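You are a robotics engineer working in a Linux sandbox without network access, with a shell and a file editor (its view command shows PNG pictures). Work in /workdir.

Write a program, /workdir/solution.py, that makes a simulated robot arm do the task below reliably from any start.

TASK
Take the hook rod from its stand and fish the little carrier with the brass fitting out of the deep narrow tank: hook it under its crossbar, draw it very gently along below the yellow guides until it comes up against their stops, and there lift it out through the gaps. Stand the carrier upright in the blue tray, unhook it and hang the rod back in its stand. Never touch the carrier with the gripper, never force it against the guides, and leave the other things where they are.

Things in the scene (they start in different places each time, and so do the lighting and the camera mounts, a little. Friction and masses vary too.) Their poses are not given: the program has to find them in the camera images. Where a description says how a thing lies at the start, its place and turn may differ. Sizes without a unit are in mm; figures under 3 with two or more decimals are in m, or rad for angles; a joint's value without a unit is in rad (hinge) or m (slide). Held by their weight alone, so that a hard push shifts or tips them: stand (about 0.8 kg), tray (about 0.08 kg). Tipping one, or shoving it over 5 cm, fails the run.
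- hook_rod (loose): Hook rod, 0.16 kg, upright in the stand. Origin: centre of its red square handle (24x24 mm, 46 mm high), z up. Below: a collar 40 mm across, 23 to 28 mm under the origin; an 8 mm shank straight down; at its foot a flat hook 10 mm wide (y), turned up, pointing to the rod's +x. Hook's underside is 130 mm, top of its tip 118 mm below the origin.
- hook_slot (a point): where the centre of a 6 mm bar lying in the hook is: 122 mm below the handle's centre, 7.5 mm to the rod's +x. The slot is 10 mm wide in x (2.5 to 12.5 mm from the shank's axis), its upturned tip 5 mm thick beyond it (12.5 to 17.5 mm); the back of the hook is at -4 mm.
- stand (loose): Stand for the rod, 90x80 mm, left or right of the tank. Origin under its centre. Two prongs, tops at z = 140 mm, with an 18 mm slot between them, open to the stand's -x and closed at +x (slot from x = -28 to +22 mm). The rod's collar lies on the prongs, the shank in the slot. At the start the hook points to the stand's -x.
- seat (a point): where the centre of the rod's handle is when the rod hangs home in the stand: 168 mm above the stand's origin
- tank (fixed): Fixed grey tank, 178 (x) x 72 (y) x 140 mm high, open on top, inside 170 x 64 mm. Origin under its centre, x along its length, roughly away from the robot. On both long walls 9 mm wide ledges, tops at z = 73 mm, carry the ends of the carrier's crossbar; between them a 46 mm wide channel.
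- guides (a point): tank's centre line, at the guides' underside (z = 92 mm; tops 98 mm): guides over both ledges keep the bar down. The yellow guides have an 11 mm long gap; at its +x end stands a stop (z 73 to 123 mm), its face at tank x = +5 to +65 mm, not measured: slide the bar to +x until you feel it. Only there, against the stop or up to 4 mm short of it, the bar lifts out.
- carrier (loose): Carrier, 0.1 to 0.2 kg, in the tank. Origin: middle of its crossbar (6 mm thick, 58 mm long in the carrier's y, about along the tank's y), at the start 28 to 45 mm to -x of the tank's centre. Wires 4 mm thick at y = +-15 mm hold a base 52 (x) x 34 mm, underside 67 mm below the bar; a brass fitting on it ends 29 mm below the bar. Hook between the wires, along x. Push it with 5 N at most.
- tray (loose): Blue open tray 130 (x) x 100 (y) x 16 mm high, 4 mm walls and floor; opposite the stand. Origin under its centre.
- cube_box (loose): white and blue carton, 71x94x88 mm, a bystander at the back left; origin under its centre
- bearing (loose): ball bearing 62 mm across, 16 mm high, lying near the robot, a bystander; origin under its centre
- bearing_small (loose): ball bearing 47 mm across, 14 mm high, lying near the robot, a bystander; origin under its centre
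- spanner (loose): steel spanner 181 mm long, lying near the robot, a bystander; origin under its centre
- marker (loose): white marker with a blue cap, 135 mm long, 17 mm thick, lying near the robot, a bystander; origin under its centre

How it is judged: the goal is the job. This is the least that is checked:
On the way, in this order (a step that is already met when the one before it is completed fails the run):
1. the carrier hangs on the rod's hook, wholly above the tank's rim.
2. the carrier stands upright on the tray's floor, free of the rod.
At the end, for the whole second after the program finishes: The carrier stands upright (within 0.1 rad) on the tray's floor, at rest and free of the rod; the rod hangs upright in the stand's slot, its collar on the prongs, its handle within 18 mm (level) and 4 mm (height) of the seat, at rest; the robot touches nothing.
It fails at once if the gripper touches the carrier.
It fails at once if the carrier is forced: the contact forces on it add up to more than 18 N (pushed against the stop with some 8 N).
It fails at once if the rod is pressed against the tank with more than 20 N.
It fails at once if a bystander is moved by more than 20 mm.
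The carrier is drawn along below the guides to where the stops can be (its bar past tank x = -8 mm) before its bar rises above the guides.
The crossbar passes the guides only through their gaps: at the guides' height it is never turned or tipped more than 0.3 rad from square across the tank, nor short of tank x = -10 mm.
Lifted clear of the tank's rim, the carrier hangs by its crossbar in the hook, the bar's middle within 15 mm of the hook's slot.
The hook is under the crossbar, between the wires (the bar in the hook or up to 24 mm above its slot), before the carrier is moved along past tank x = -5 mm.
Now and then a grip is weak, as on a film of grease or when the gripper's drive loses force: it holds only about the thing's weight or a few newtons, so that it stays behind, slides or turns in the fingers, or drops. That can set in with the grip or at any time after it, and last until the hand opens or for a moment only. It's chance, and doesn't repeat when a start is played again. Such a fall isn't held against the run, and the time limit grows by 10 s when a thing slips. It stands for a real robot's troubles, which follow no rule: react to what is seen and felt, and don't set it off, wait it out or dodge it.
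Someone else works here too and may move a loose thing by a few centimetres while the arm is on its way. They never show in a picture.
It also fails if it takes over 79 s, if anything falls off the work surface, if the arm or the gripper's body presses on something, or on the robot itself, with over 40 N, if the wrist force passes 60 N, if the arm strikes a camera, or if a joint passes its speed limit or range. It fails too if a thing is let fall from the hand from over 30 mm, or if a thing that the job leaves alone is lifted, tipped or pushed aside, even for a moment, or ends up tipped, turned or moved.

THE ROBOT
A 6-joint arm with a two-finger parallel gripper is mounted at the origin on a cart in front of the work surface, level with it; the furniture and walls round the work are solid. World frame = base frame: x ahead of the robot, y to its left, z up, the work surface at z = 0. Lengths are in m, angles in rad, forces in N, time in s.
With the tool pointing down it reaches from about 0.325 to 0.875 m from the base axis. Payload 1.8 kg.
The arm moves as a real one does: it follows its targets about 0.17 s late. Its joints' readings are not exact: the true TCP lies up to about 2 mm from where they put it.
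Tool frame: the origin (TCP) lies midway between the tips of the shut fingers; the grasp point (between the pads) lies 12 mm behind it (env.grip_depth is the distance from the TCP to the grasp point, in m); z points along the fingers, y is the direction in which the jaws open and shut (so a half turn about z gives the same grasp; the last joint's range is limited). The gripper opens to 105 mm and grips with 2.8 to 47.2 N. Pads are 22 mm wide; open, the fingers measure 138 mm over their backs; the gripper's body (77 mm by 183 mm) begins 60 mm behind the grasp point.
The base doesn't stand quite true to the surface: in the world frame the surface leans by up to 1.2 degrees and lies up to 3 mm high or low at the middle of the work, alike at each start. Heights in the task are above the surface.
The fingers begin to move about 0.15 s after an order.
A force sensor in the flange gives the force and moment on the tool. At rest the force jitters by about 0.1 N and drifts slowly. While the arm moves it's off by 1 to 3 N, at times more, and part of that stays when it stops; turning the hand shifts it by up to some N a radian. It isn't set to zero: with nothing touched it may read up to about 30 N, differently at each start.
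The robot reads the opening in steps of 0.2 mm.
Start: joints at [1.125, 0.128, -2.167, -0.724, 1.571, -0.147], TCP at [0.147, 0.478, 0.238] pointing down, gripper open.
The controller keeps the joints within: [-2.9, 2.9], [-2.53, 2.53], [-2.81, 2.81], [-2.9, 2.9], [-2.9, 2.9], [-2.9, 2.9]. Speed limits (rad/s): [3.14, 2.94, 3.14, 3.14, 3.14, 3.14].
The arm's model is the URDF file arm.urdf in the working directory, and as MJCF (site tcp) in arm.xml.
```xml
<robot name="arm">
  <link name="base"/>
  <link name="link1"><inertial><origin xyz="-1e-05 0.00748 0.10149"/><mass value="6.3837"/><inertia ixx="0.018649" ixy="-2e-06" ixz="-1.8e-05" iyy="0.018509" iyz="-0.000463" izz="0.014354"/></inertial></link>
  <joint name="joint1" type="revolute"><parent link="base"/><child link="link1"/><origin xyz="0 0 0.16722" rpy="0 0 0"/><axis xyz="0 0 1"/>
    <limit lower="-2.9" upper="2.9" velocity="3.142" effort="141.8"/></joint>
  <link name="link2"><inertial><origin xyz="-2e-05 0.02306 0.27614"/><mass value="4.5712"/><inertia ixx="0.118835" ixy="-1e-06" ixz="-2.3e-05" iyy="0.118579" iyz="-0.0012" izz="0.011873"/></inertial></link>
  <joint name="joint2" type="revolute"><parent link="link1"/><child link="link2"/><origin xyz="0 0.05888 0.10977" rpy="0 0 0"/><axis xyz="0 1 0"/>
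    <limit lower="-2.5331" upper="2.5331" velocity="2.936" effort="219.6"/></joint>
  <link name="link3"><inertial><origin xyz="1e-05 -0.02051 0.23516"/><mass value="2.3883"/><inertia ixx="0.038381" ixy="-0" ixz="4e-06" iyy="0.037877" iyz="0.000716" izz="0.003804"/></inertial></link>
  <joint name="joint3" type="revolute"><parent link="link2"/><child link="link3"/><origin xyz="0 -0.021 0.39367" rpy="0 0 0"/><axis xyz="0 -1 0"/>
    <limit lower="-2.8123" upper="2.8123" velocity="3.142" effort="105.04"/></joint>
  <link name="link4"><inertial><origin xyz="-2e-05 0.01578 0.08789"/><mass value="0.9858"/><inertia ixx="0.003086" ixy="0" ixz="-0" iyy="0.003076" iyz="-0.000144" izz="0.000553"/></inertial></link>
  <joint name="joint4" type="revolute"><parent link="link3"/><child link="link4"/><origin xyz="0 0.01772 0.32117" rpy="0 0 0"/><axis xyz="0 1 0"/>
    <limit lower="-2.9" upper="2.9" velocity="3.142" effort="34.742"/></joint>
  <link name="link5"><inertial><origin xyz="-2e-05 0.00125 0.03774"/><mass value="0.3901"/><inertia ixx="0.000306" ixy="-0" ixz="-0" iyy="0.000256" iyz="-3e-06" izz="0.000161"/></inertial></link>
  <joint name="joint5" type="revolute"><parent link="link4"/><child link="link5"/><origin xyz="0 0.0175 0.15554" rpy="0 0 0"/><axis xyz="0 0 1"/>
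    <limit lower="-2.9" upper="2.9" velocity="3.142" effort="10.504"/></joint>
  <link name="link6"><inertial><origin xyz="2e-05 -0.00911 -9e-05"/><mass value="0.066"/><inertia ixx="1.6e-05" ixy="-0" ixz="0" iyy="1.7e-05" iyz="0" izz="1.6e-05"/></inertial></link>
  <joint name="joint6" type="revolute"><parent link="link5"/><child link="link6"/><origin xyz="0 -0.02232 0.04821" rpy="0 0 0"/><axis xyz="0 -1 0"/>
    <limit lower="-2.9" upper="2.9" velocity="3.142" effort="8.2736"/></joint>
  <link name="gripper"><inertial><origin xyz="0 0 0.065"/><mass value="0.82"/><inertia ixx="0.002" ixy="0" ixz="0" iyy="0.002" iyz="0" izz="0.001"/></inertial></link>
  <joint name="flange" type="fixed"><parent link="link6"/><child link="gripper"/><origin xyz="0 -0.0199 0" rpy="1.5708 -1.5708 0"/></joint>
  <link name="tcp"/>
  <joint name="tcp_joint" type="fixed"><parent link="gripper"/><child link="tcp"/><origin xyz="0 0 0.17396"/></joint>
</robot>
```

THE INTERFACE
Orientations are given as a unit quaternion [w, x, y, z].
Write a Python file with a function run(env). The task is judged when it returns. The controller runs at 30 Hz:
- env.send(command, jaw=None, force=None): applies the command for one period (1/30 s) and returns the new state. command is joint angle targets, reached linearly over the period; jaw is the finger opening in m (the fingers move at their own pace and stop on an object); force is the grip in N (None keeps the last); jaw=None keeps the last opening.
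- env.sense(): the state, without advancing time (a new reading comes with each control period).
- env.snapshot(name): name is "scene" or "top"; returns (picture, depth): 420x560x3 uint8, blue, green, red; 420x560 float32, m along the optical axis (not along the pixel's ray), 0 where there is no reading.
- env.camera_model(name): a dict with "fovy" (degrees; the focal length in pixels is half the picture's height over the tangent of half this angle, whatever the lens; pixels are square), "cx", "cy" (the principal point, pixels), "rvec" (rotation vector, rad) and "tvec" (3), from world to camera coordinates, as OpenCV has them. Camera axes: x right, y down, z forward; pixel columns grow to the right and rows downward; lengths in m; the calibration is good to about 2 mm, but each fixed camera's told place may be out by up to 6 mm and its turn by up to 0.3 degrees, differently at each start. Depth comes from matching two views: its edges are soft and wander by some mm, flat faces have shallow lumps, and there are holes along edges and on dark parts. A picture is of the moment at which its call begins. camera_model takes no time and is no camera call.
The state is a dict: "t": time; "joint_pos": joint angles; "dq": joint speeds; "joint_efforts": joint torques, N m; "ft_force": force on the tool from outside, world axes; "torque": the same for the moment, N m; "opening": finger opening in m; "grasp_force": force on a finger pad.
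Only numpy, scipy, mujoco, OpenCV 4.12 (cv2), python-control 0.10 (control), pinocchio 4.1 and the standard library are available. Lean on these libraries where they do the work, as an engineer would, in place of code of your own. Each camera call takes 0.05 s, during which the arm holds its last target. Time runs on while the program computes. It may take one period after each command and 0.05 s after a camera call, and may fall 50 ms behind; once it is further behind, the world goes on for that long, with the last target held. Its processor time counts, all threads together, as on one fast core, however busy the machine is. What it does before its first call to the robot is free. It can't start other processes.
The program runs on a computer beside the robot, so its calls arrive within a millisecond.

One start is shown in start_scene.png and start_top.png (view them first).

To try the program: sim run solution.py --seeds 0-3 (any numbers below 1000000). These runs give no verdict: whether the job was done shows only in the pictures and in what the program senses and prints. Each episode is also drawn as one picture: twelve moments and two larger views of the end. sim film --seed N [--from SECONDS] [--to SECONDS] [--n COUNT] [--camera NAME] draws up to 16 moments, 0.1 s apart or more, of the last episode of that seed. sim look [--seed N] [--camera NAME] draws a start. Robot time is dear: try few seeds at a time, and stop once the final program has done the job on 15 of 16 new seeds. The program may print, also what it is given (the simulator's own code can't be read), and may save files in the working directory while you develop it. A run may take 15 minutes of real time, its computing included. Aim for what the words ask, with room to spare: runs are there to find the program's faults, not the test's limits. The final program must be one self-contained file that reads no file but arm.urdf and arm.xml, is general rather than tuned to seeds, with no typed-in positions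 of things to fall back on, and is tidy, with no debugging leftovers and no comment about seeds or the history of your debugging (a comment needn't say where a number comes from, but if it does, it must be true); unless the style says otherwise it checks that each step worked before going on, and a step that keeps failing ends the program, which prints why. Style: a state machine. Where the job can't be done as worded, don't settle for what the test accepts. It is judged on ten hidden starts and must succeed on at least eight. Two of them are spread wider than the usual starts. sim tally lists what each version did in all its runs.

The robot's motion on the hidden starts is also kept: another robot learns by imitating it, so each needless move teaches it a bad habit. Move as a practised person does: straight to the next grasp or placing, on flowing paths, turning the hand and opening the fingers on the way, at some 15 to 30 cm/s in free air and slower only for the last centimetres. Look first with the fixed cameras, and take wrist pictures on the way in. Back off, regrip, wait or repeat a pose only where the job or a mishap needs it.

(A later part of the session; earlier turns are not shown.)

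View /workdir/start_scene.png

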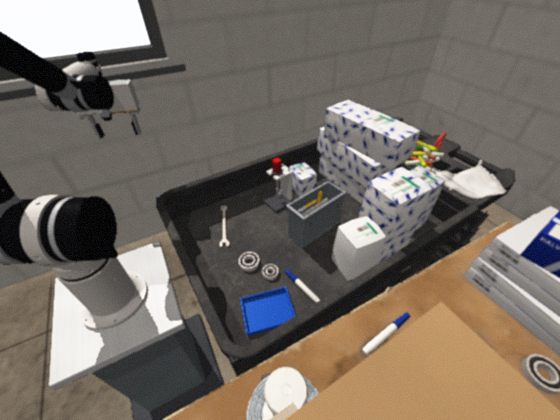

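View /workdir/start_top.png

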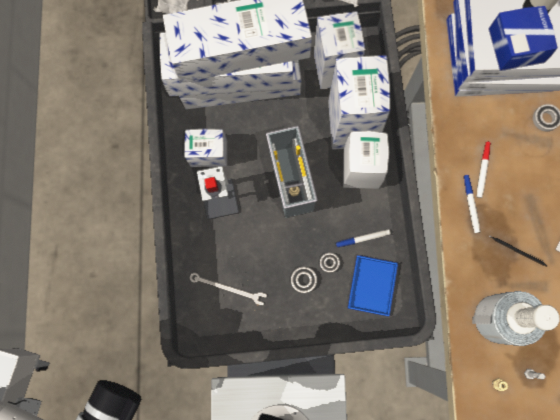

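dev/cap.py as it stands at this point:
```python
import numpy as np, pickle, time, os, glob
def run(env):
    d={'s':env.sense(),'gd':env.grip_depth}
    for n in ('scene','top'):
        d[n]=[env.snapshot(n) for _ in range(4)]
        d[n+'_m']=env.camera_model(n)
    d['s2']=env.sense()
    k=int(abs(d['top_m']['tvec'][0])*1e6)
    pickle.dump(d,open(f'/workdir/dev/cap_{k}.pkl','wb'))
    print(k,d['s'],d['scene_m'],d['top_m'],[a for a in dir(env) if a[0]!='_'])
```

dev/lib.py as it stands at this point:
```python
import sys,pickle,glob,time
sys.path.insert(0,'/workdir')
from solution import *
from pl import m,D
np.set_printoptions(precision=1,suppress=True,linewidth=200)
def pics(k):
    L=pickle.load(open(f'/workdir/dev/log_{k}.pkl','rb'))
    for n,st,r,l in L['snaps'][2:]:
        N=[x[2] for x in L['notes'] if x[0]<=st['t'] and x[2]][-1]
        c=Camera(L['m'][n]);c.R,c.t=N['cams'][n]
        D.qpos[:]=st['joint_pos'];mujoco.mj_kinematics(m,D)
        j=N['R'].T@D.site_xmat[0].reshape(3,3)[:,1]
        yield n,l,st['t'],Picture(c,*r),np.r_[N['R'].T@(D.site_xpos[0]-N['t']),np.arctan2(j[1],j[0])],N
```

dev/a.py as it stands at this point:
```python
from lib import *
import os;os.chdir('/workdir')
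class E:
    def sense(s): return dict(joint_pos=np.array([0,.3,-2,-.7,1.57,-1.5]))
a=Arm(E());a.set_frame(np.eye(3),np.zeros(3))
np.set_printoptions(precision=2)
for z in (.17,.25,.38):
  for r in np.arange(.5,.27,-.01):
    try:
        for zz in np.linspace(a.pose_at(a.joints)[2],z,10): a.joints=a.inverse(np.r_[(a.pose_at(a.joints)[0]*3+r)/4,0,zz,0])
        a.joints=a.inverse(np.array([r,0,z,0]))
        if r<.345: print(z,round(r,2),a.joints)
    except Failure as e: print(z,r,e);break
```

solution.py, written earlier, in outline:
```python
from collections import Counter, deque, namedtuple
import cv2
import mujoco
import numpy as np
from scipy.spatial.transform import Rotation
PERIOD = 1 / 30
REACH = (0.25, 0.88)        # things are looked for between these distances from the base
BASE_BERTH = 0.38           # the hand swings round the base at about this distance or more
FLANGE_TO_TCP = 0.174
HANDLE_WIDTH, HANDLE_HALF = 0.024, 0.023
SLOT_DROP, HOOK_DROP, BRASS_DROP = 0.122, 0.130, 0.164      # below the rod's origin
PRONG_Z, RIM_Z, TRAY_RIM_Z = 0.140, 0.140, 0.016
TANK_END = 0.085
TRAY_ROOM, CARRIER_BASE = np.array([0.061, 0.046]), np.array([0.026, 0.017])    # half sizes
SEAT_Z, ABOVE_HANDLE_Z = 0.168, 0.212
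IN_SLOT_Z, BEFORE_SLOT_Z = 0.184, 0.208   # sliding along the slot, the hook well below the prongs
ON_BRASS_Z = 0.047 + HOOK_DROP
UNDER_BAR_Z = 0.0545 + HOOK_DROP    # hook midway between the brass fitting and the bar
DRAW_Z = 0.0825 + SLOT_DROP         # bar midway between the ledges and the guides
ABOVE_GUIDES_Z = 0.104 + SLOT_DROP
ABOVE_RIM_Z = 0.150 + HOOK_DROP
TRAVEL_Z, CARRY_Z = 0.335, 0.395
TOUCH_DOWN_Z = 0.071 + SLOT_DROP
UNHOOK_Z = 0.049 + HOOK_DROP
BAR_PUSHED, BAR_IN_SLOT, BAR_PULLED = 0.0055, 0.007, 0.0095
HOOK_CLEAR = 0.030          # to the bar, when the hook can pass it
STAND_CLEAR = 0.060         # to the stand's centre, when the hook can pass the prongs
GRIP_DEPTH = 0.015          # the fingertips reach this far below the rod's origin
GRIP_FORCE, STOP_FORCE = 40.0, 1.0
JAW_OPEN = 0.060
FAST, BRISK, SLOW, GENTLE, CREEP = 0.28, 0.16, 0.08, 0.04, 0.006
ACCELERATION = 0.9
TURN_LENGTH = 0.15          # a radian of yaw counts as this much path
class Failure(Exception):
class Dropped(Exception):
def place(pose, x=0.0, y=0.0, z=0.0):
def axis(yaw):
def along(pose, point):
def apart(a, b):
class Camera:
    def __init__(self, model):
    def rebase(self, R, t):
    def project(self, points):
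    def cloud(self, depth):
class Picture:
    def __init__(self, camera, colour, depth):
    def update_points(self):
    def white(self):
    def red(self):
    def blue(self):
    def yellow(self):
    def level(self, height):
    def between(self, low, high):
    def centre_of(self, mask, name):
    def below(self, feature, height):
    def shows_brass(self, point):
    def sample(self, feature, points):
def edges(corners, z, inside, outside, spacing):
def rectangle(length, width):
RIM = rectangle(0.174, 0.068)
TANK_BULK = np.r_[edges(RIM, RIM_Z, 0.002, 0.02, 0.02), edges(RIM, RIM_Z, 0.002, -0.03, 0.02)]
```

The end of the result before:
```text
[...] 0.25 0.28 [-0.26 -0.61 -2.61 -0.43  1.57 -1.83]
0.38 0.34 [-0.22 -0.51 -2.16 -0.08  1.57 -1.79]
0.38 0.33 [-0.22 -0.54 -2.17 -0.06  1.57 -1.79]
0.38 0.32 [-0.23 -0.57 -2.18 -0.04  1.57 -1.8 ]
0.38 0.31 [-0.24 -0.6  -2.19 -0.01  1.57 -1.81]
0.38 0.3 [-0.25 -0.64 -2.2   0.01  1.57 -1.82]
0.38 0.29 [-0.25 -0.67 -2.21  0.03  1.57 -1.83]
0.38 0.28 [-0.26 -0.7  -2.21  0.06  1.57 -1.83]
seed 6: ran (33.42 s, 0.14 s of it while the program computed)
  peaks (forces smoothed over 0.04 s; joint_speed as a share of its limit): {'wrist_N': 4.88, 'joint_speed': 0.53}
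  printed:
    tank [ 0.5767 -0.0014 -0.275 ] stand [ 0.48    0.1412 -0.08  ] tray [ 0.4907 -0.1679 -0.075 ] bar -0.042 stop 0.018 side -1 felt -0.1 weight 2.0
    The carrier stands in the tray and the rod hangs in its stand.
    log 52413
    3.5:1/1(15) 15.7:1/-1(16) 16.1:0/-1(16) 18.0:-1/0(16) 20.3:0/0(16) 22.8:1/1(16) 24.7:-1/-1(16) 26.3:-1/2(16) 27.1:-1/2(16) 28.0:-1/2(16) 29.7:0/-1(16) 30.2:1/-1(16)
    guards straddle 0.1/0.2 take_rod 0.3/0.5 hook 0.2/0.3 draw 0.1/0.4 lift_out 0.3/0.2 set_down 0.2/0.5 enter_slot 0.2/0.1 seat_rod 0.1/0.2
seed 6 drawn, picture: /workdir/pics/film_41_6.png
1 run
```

```bash
cd /workdir; cat > dev/cap.py <<'E'
import numpy as np, pickle
def run(env):
    d={n:env.snapshot(n) for n in ('top','scene')};m={n:env.camera_model(n) for n in d}
    pickle.dump((d,m),open('/workdir/dev/c_%d.pkl'%int(abs(m['top']['tvec'][0])*1e6),'wb'))
E
sim run dev/cap.py --seeds 20-39 | tail -1; cd dev; cat > a.py <<'E'
from lib import *
import solution as S
sets=[pickle.load(open(f,'rb')) for f in sorted(glob.glob('c_*.pkl'))]
for f in sorted(glob.glob('log_*.pkl')):
    L=pickle.load(open(f,'rb'));sets.append(({n:r for n,_,r,_ in L['snaps'][:2]},L['m']))
    if '52413' in f: sn=[x for x in L['snaps'] if x[3]=='look'][2:];sets.append(({n:r for n,_,r,_ in sn},L['m']))
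sc=[];_m=S.match
def mm(*a,**k):
    r=_m(*a,**k);sc.append(r[1]);return r
S.match=mm;T=[]
for d,mod in sets:
    class E:
        snapshot=staticmethod(lambda n:d[n]);camera_model=staticmethod(lambda n:mod[n])
    s=Scene(E);sc.clear();R,t=s.survey();side=s.picture('scene')
    x,drop=(a.ravel() for a in np.meshgrid([.01,.012,.014],[.123,.125,.127]));P=np.stack([place(s.rod,g*x,0,.168-drop) for g in(1,-1)])
    u,v=np.moveaxis(np.round(side.camera.project(P)).astype(int),-1,0);b=side.depth[v,u]-(P@side.camera.R[2]+side.camera.t[2])
    np.set_printoptions(precision=2)
    print(s.hook_side,(b>.018).mean(1),(abs(b)<.014).mean(1),'tank',s.tank,'st',s.stand,'tray',s.tray,'%.0f %.0f'%(s.bar_x*1e3,s.stop_x*1e3),np.array(sc),((s.rod-s.stand)[:2]@axis(s.rod[2]+np.pi/2)[:2]*1e3).round(1))
    c=s.cameras['top'];im=cv2.resize(d['top'][0],None,fx=2,fy=2,interpolation=cv2.INTER_CUBIC)
    def dr(P,col): cv2.polylines(im,[((c.project(P)*2+.5)*8).astype(np.int32)],False,col,1,16,3)
    dr(place(s.tank,*RIM.T,.14),(0,255,0));dr(place(s.tank,s.bar_x,np.array([-.02,.02]),.078),(0,0,255));dr(place(s.tank,s.stop_x,np.array([-.03,.03]),.073),(255,0,255));dr(place(s.tray,*TRAY_CORNERS.T,.016),(0,255,255));dr(place(s.stand,rectangle(.07,.058)[:,0]+.007,rectangle(.07,.058)[:,1],.14),(0,160,0))
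    T.append(im[220:600,350:820])
cv2.imwrite('s.png',np.vstack([np.hstack(T[i:i+4]) for i in range(0,20,4)]))
E
python a.py
```

View /workdir/dev/s.png

```text
20 run
1 [0. 1.] [1. 0.] tank [ 0.57 -0.05  0.19] st [ 0.51 -0.2  -0.18] tray [0.44 0.1  0.  ] -43 7 [0.57 0.24 0.13 0.7  0.38 0.83 0.52 0.21 0.98 0.68 0.88] -0.5
1 [0. 1.] [1. 0.] tank [ 0.58  0.1  -0.26] st [ 0.54 -0.09  0.  ] tray [ 0.4   0.16 -0.3 ] -36 27 [0.62 0.32 0.13 0.54 0.48 0.82 0.56 0.28 0.71 0.7  0.86] 0.7
1 [0. 1.] [1. 0.] tank [ 0.58 -0.03  0.03] st [ 0.53 -0.18 -0.14] tray [ 0.59  0.16 -0.22] -39 65 [0.63 0.27 0.16 0.71 0.46 0.83 0.52 0.2  0.84 0.71 0.88] 1.5
1 [0.44 1.  ] [0.44 0.  ] tank [ 0.58 -0.01 -0.19] st [ 0.47  0.18 -0.07] tray [ 0.5  -0.14  0.3 ] -33 35 [0.59 0.25 0.16 0.61 0.41 0.82 0.56 0.22 0.83 0.6  0.86] -1.8
1 [0. 1.] [1. 0.] tank [ 0.49 -0.08 -0.06] st [0.42 0.09 0.09] tray [ 0.47 -0.22  0.  ] -33 31 [0.64 0.24 0.22 0.65 0.44 0.81 0.54 0.2  0.8  0.62 0.85] -2.0
1 [0. 1.] [1. 0.] tank [ 0.64 -0.02  0.26] st [0.56 0.14 0.11] tray [ 0.41 -0.16  0.3 ] -40 12 [0.63 0.24 0.13 0.57 0.46 0.79 0.54 0.26 0.77 0.52 0.83] 1.3
1 [0.11 1.  ] [0.44 0.  ] tank [0.54 0.   0.24] st [ 0.42  0.16 -0.17] tray [ 0.37 -0.24 -0.07] -42 28 [0.62 0.16 0.12 0.64 0.46 0.82 0.56 0.22 0.9  0.6  0.87] 0.3
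1 [0. 1.] [1. 0.] tank [ 0.6  -0.02  0.01] st [0.53 0.16 0.14] tray [ 0.44 -0.17 -0.22] -29 57 [0.61 0.23 0.16 0.68 0.41 0.81 0.54 0.22 0.67 0.56 0.82] -0.8
1 [0. 1.] [1. 0.] tank [ 0.54  0.03 -0.06] st [ 0.45 -0.12 -0.12] tray [0.46 0.16 0.15] -28 16 [0.64 0.28 0.16 0.66 0.41 0.83 0.53 0.27 0.89 0.75 0.87] -0.0
1 [0. 1.] [1. 0.] tank [ 0.54  0.01 -0.14] st [ 0.48 -0.18  0.14] tray [ 0.52  0.15 -0.3 ] -33 49 [0.58 0.27 0.14 0.68 0.46 0.83 0.55 0.28 0.9  0.72 0.88] 2.1
1 [0.22 1.  ] [0.67 0.  ] tank [ 0.48 -0.04 -0.2 ] st [ 0.46  0.12 -0.32] tray [ 0.43 -0.21  0.3 ] -37 38 [0.63 0.25 0.16 0.67 0.46 0.81 0.59 0.29 0.73 0.59 0.85] -1.4
1 [0. 1.] [1. 0.] tank [ 0.54 -0.07 -0.05] st [ 0.48 -0.21  0.1 ] tray [0.41 0.12 0.22] -41 13 [0.53 0.24 0.17 0.67 0.49 0.83 0.52 0.25 0.97 0.74 0.89] 1.0
1 [0. 1.] [1. 0.] tank [ 0.65 -0.03  0.08] st [0.57 0.14 0.05] tray [ 0.41 -0.13 -0.3 ] -35 50 [0.63 0.25 0.09 0.54 0.44 0.79 0.49 0.23 0.66 0.5  0.85] -1.5
1 [0. 1.] [1. 0.] tank [ 0.58 -0.   -0.28] st [ 0.5  -0.16  0.31] tray [0.51 0.14 0.3 ] -41 42 [0.64 0.28 0.15 0.6  0.44 0.77 0.55 0.29 0.84 0.71 0.84] 2.2
1 [0. 1.] [1. 0.] tank [ 0.53  0.03 -0.14] st [ 0.48 -0.16 -0.01] tray [ 0.61  0.15 -0.22] -35 24 [0.64 0.33 0.17 0.61 0.45 0.8  0.56 0.26 0.81 0.73 0.88] 1.5
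1 [0. 1.] [0.89 0.  ] tank [ 0.49 -0.02  0.18] st [ 0.44 -0.18  0.02] tray [0.44 0.13 0.38] -33 7 [0.62 0.21 0.11 0.57 0.26 0.72 0.46 0.24 0.78 0.64 0.87] 0.6
1 [0.   0.67] [0.33 0.11] tank [ 0.49 -0.02 -0.18] st [ 0.45  0.13 -0.3 ] tray [ 0.47 -0.16 -0.3 ] -32 17 [0.61 0.24 0.17 0.56 0.37 0.78 0.54 0.28 0.9  0.6  0.84] -2.0
1 [0. 1.] [0.78 0.  ] tank [ 0.68 -0.03  0.06] st [ 0.57  0.14 -0.08] tray [ 0.44 -0.23  0.22] -42 54 [0.56 0.26 0.1  0.44 0.32 0.78 0.57 0.31 0.8  0.53 0.82] 0.0
1 [0. 1.] [1. 0.] tank [0.56 0.04 0.15] st [ 0.49 -0.12 -0.12] tray [ 0.42  0.15 -0.22] -30 22 [0.64 0.23 0.13 0.68 0.47 0.83 0.55 0.26 0.82 0.72 0.89] 0.1
1 [0.56 1.  ] [0.33 0.  ] tank [ 0.54 -0.05  0.  ] st [ 0.49  0.13 -0.27] tray [ 0.43 -0.19 -0.22] -34 47 [0.64 0.25 0.16 0.57 0.4  0.75 0.61 0.31 0.66 0.55 0.88] -1.3
1 [0.   0.78] [1. 0.] tank [ 0.55 -0.03 -0.04] st [ 0.52 -0.21  0.11] tray [0.59 0.1  0.15] -42 32 [0.63 0.22 0.17 0.65 0.4  0.77 0.56 0.27 0.88 0.75 0.83] 1.5
1 [0. 1.] [1. 0.] tank [ 0.5  -0.01 -0.16] st [ 0.43 -0.18  0.25] tray [0.57 0.17 0.15] -30 45 [0.59 0.27 0.14 0.67 0.54 0.85 0.56 0.27 0.86 0.71 0.9 ] 1.5
1 [0.11 1.  ] [0.78 0.  ] tank [ 0.62 -0.01  0.29] st [ 0.53  0.15 -0.28] tray [ 0.43 -0.12 -0.3 ] -36 47 [0.61 0.31 0.15 0.55 0.46 0.77 0.54 0.31 0.68 0.56 0.88] -0.5
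1 [0.   0.78] [1. 0.] tank [ 0.53 -0.05 -0.13] st [ 0.45 -0.24  0.19] tray [0.54 0.17 0.3 ] -31 49 [0.63 0.27 0.19 0.67 0.41 0.79 0.58 0.26 1.05 0.75 0.87] 0.5
1 [0. 1.] [0.78 0.  ] tank [ 0.63 -0.08  0.28] st [ 0.57  0.06 -0.3 ] tray [ 0.46 -0.22 -0.22] -29 62 [0.62 0.29 0.19 0.59 0.43 0.82 0.52 0.22 0.67 0.61 0.88] 1.0
1 [0. 1.] [1. 0.] tank [ 0.63 -0.03 -0.08] st [ 0.51 -0.23 -0.16] tray [ 0.51  0.18 -0.3 ] -39 36 [0.58 0.29 0.18 0.6  0.5  0.82 0.55 0.22 0.96 0.78 0.89] 1.5
1 [0. 1.] [1. 0.] tank [ 0.54  0.01 -0.14] st [ 0.44 -0.19  0.05] tray [ 0.45  0.14 -0.22] -28 45 [0.6  0.24 0.16 0.63 0.42 0.81 0.58 0.25 0.88 0.73 0.84] -0.1
1 [0. 1.] [1. 0.] tank [ 0.62  0.06 -0.22] st [ 0.52 -0.1   0.32] tray [ 0.44  0.12 -0.07] -39 31 [0.66 0.24 0.11 0.6  0.34 0.83 0.53 0.26 0.76 0.68 0.91] 1.6
1 [0. 1.] [1. 0.] tank [ 0.59 -0.04 -0.09] st [ 0.53  0.14 -0.05] tray [ 0.44 -0.21 -0.15] -39 30 [0.65 0.24 0.15 0.66 0.56 0.83 0.54 0.28 0.71 0.55 0.89] -2.5
1 [0. 1.] [1. 0.] tank [ 0.49 -0.07  0.12] st [ 0.42  0.12 -0.33] tray [ 0.44 -0.22 -0.22] -41 36 [0.61 0.24 0.16 0.69 0.45 0.8  0.51 0.27 0.81 0.56 0.87] -1.5
1 [0. 1.] [0.33 0.  ] tank [ 0.56 -0.03 -0.23] st [ 0.5   0.1  -0.24] tray [ 0.49 -0.17  0.22] -29 50 [0.59 0.25 0.13 0.66 0.4  0.76 0.55 0.23 0.72 0.53 0.84] 0.1
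1 [0. 1.] [1. 0.] tank [0.52 0.03 0.3 ] st [ 0.45 -0.14 -0.18] tray [0.47 0.14 0.22] -41 54 [0.62 0.27 0.15 0.68 0.41 0.83 0.58 0.31 0.9  0.74 0.89] -0.5
1 [0. 1.] [1. 0.] tank [ 0.48 -0.05 -0.14] st [0.43 0.14 0.13] tray [ 0.44 -0.19 -0.3 ] -35 21 [0.6  0.21 0.17 0.66 0.41 0.81 0.54 0.23 0.87 0.56 0.84] -1.8
1 [0. 1.] [1. 0.] tank [ 0.58 -0.   -0.28] st [ 0.48  0.14 -0.09] tray [ 0.49 -0.17 -0.07] -43 18 [0.62 0.27 0.16 0.57 0.39 0.76 0.52 0.25 0.88 0.6  0.8 ] -2.4
-1 [1. 0.] [0. 1.] tank [ 0.58 -0.   -0.28] st [ 0.48  0.14 -0.08] tray [ 0.49 -0.17 -0.07] -42 18 [0.63 0.27 0.16 0.56 0.39 0.77 0.51 0.24 0.71 0.61 0.8 ] -5.7
```

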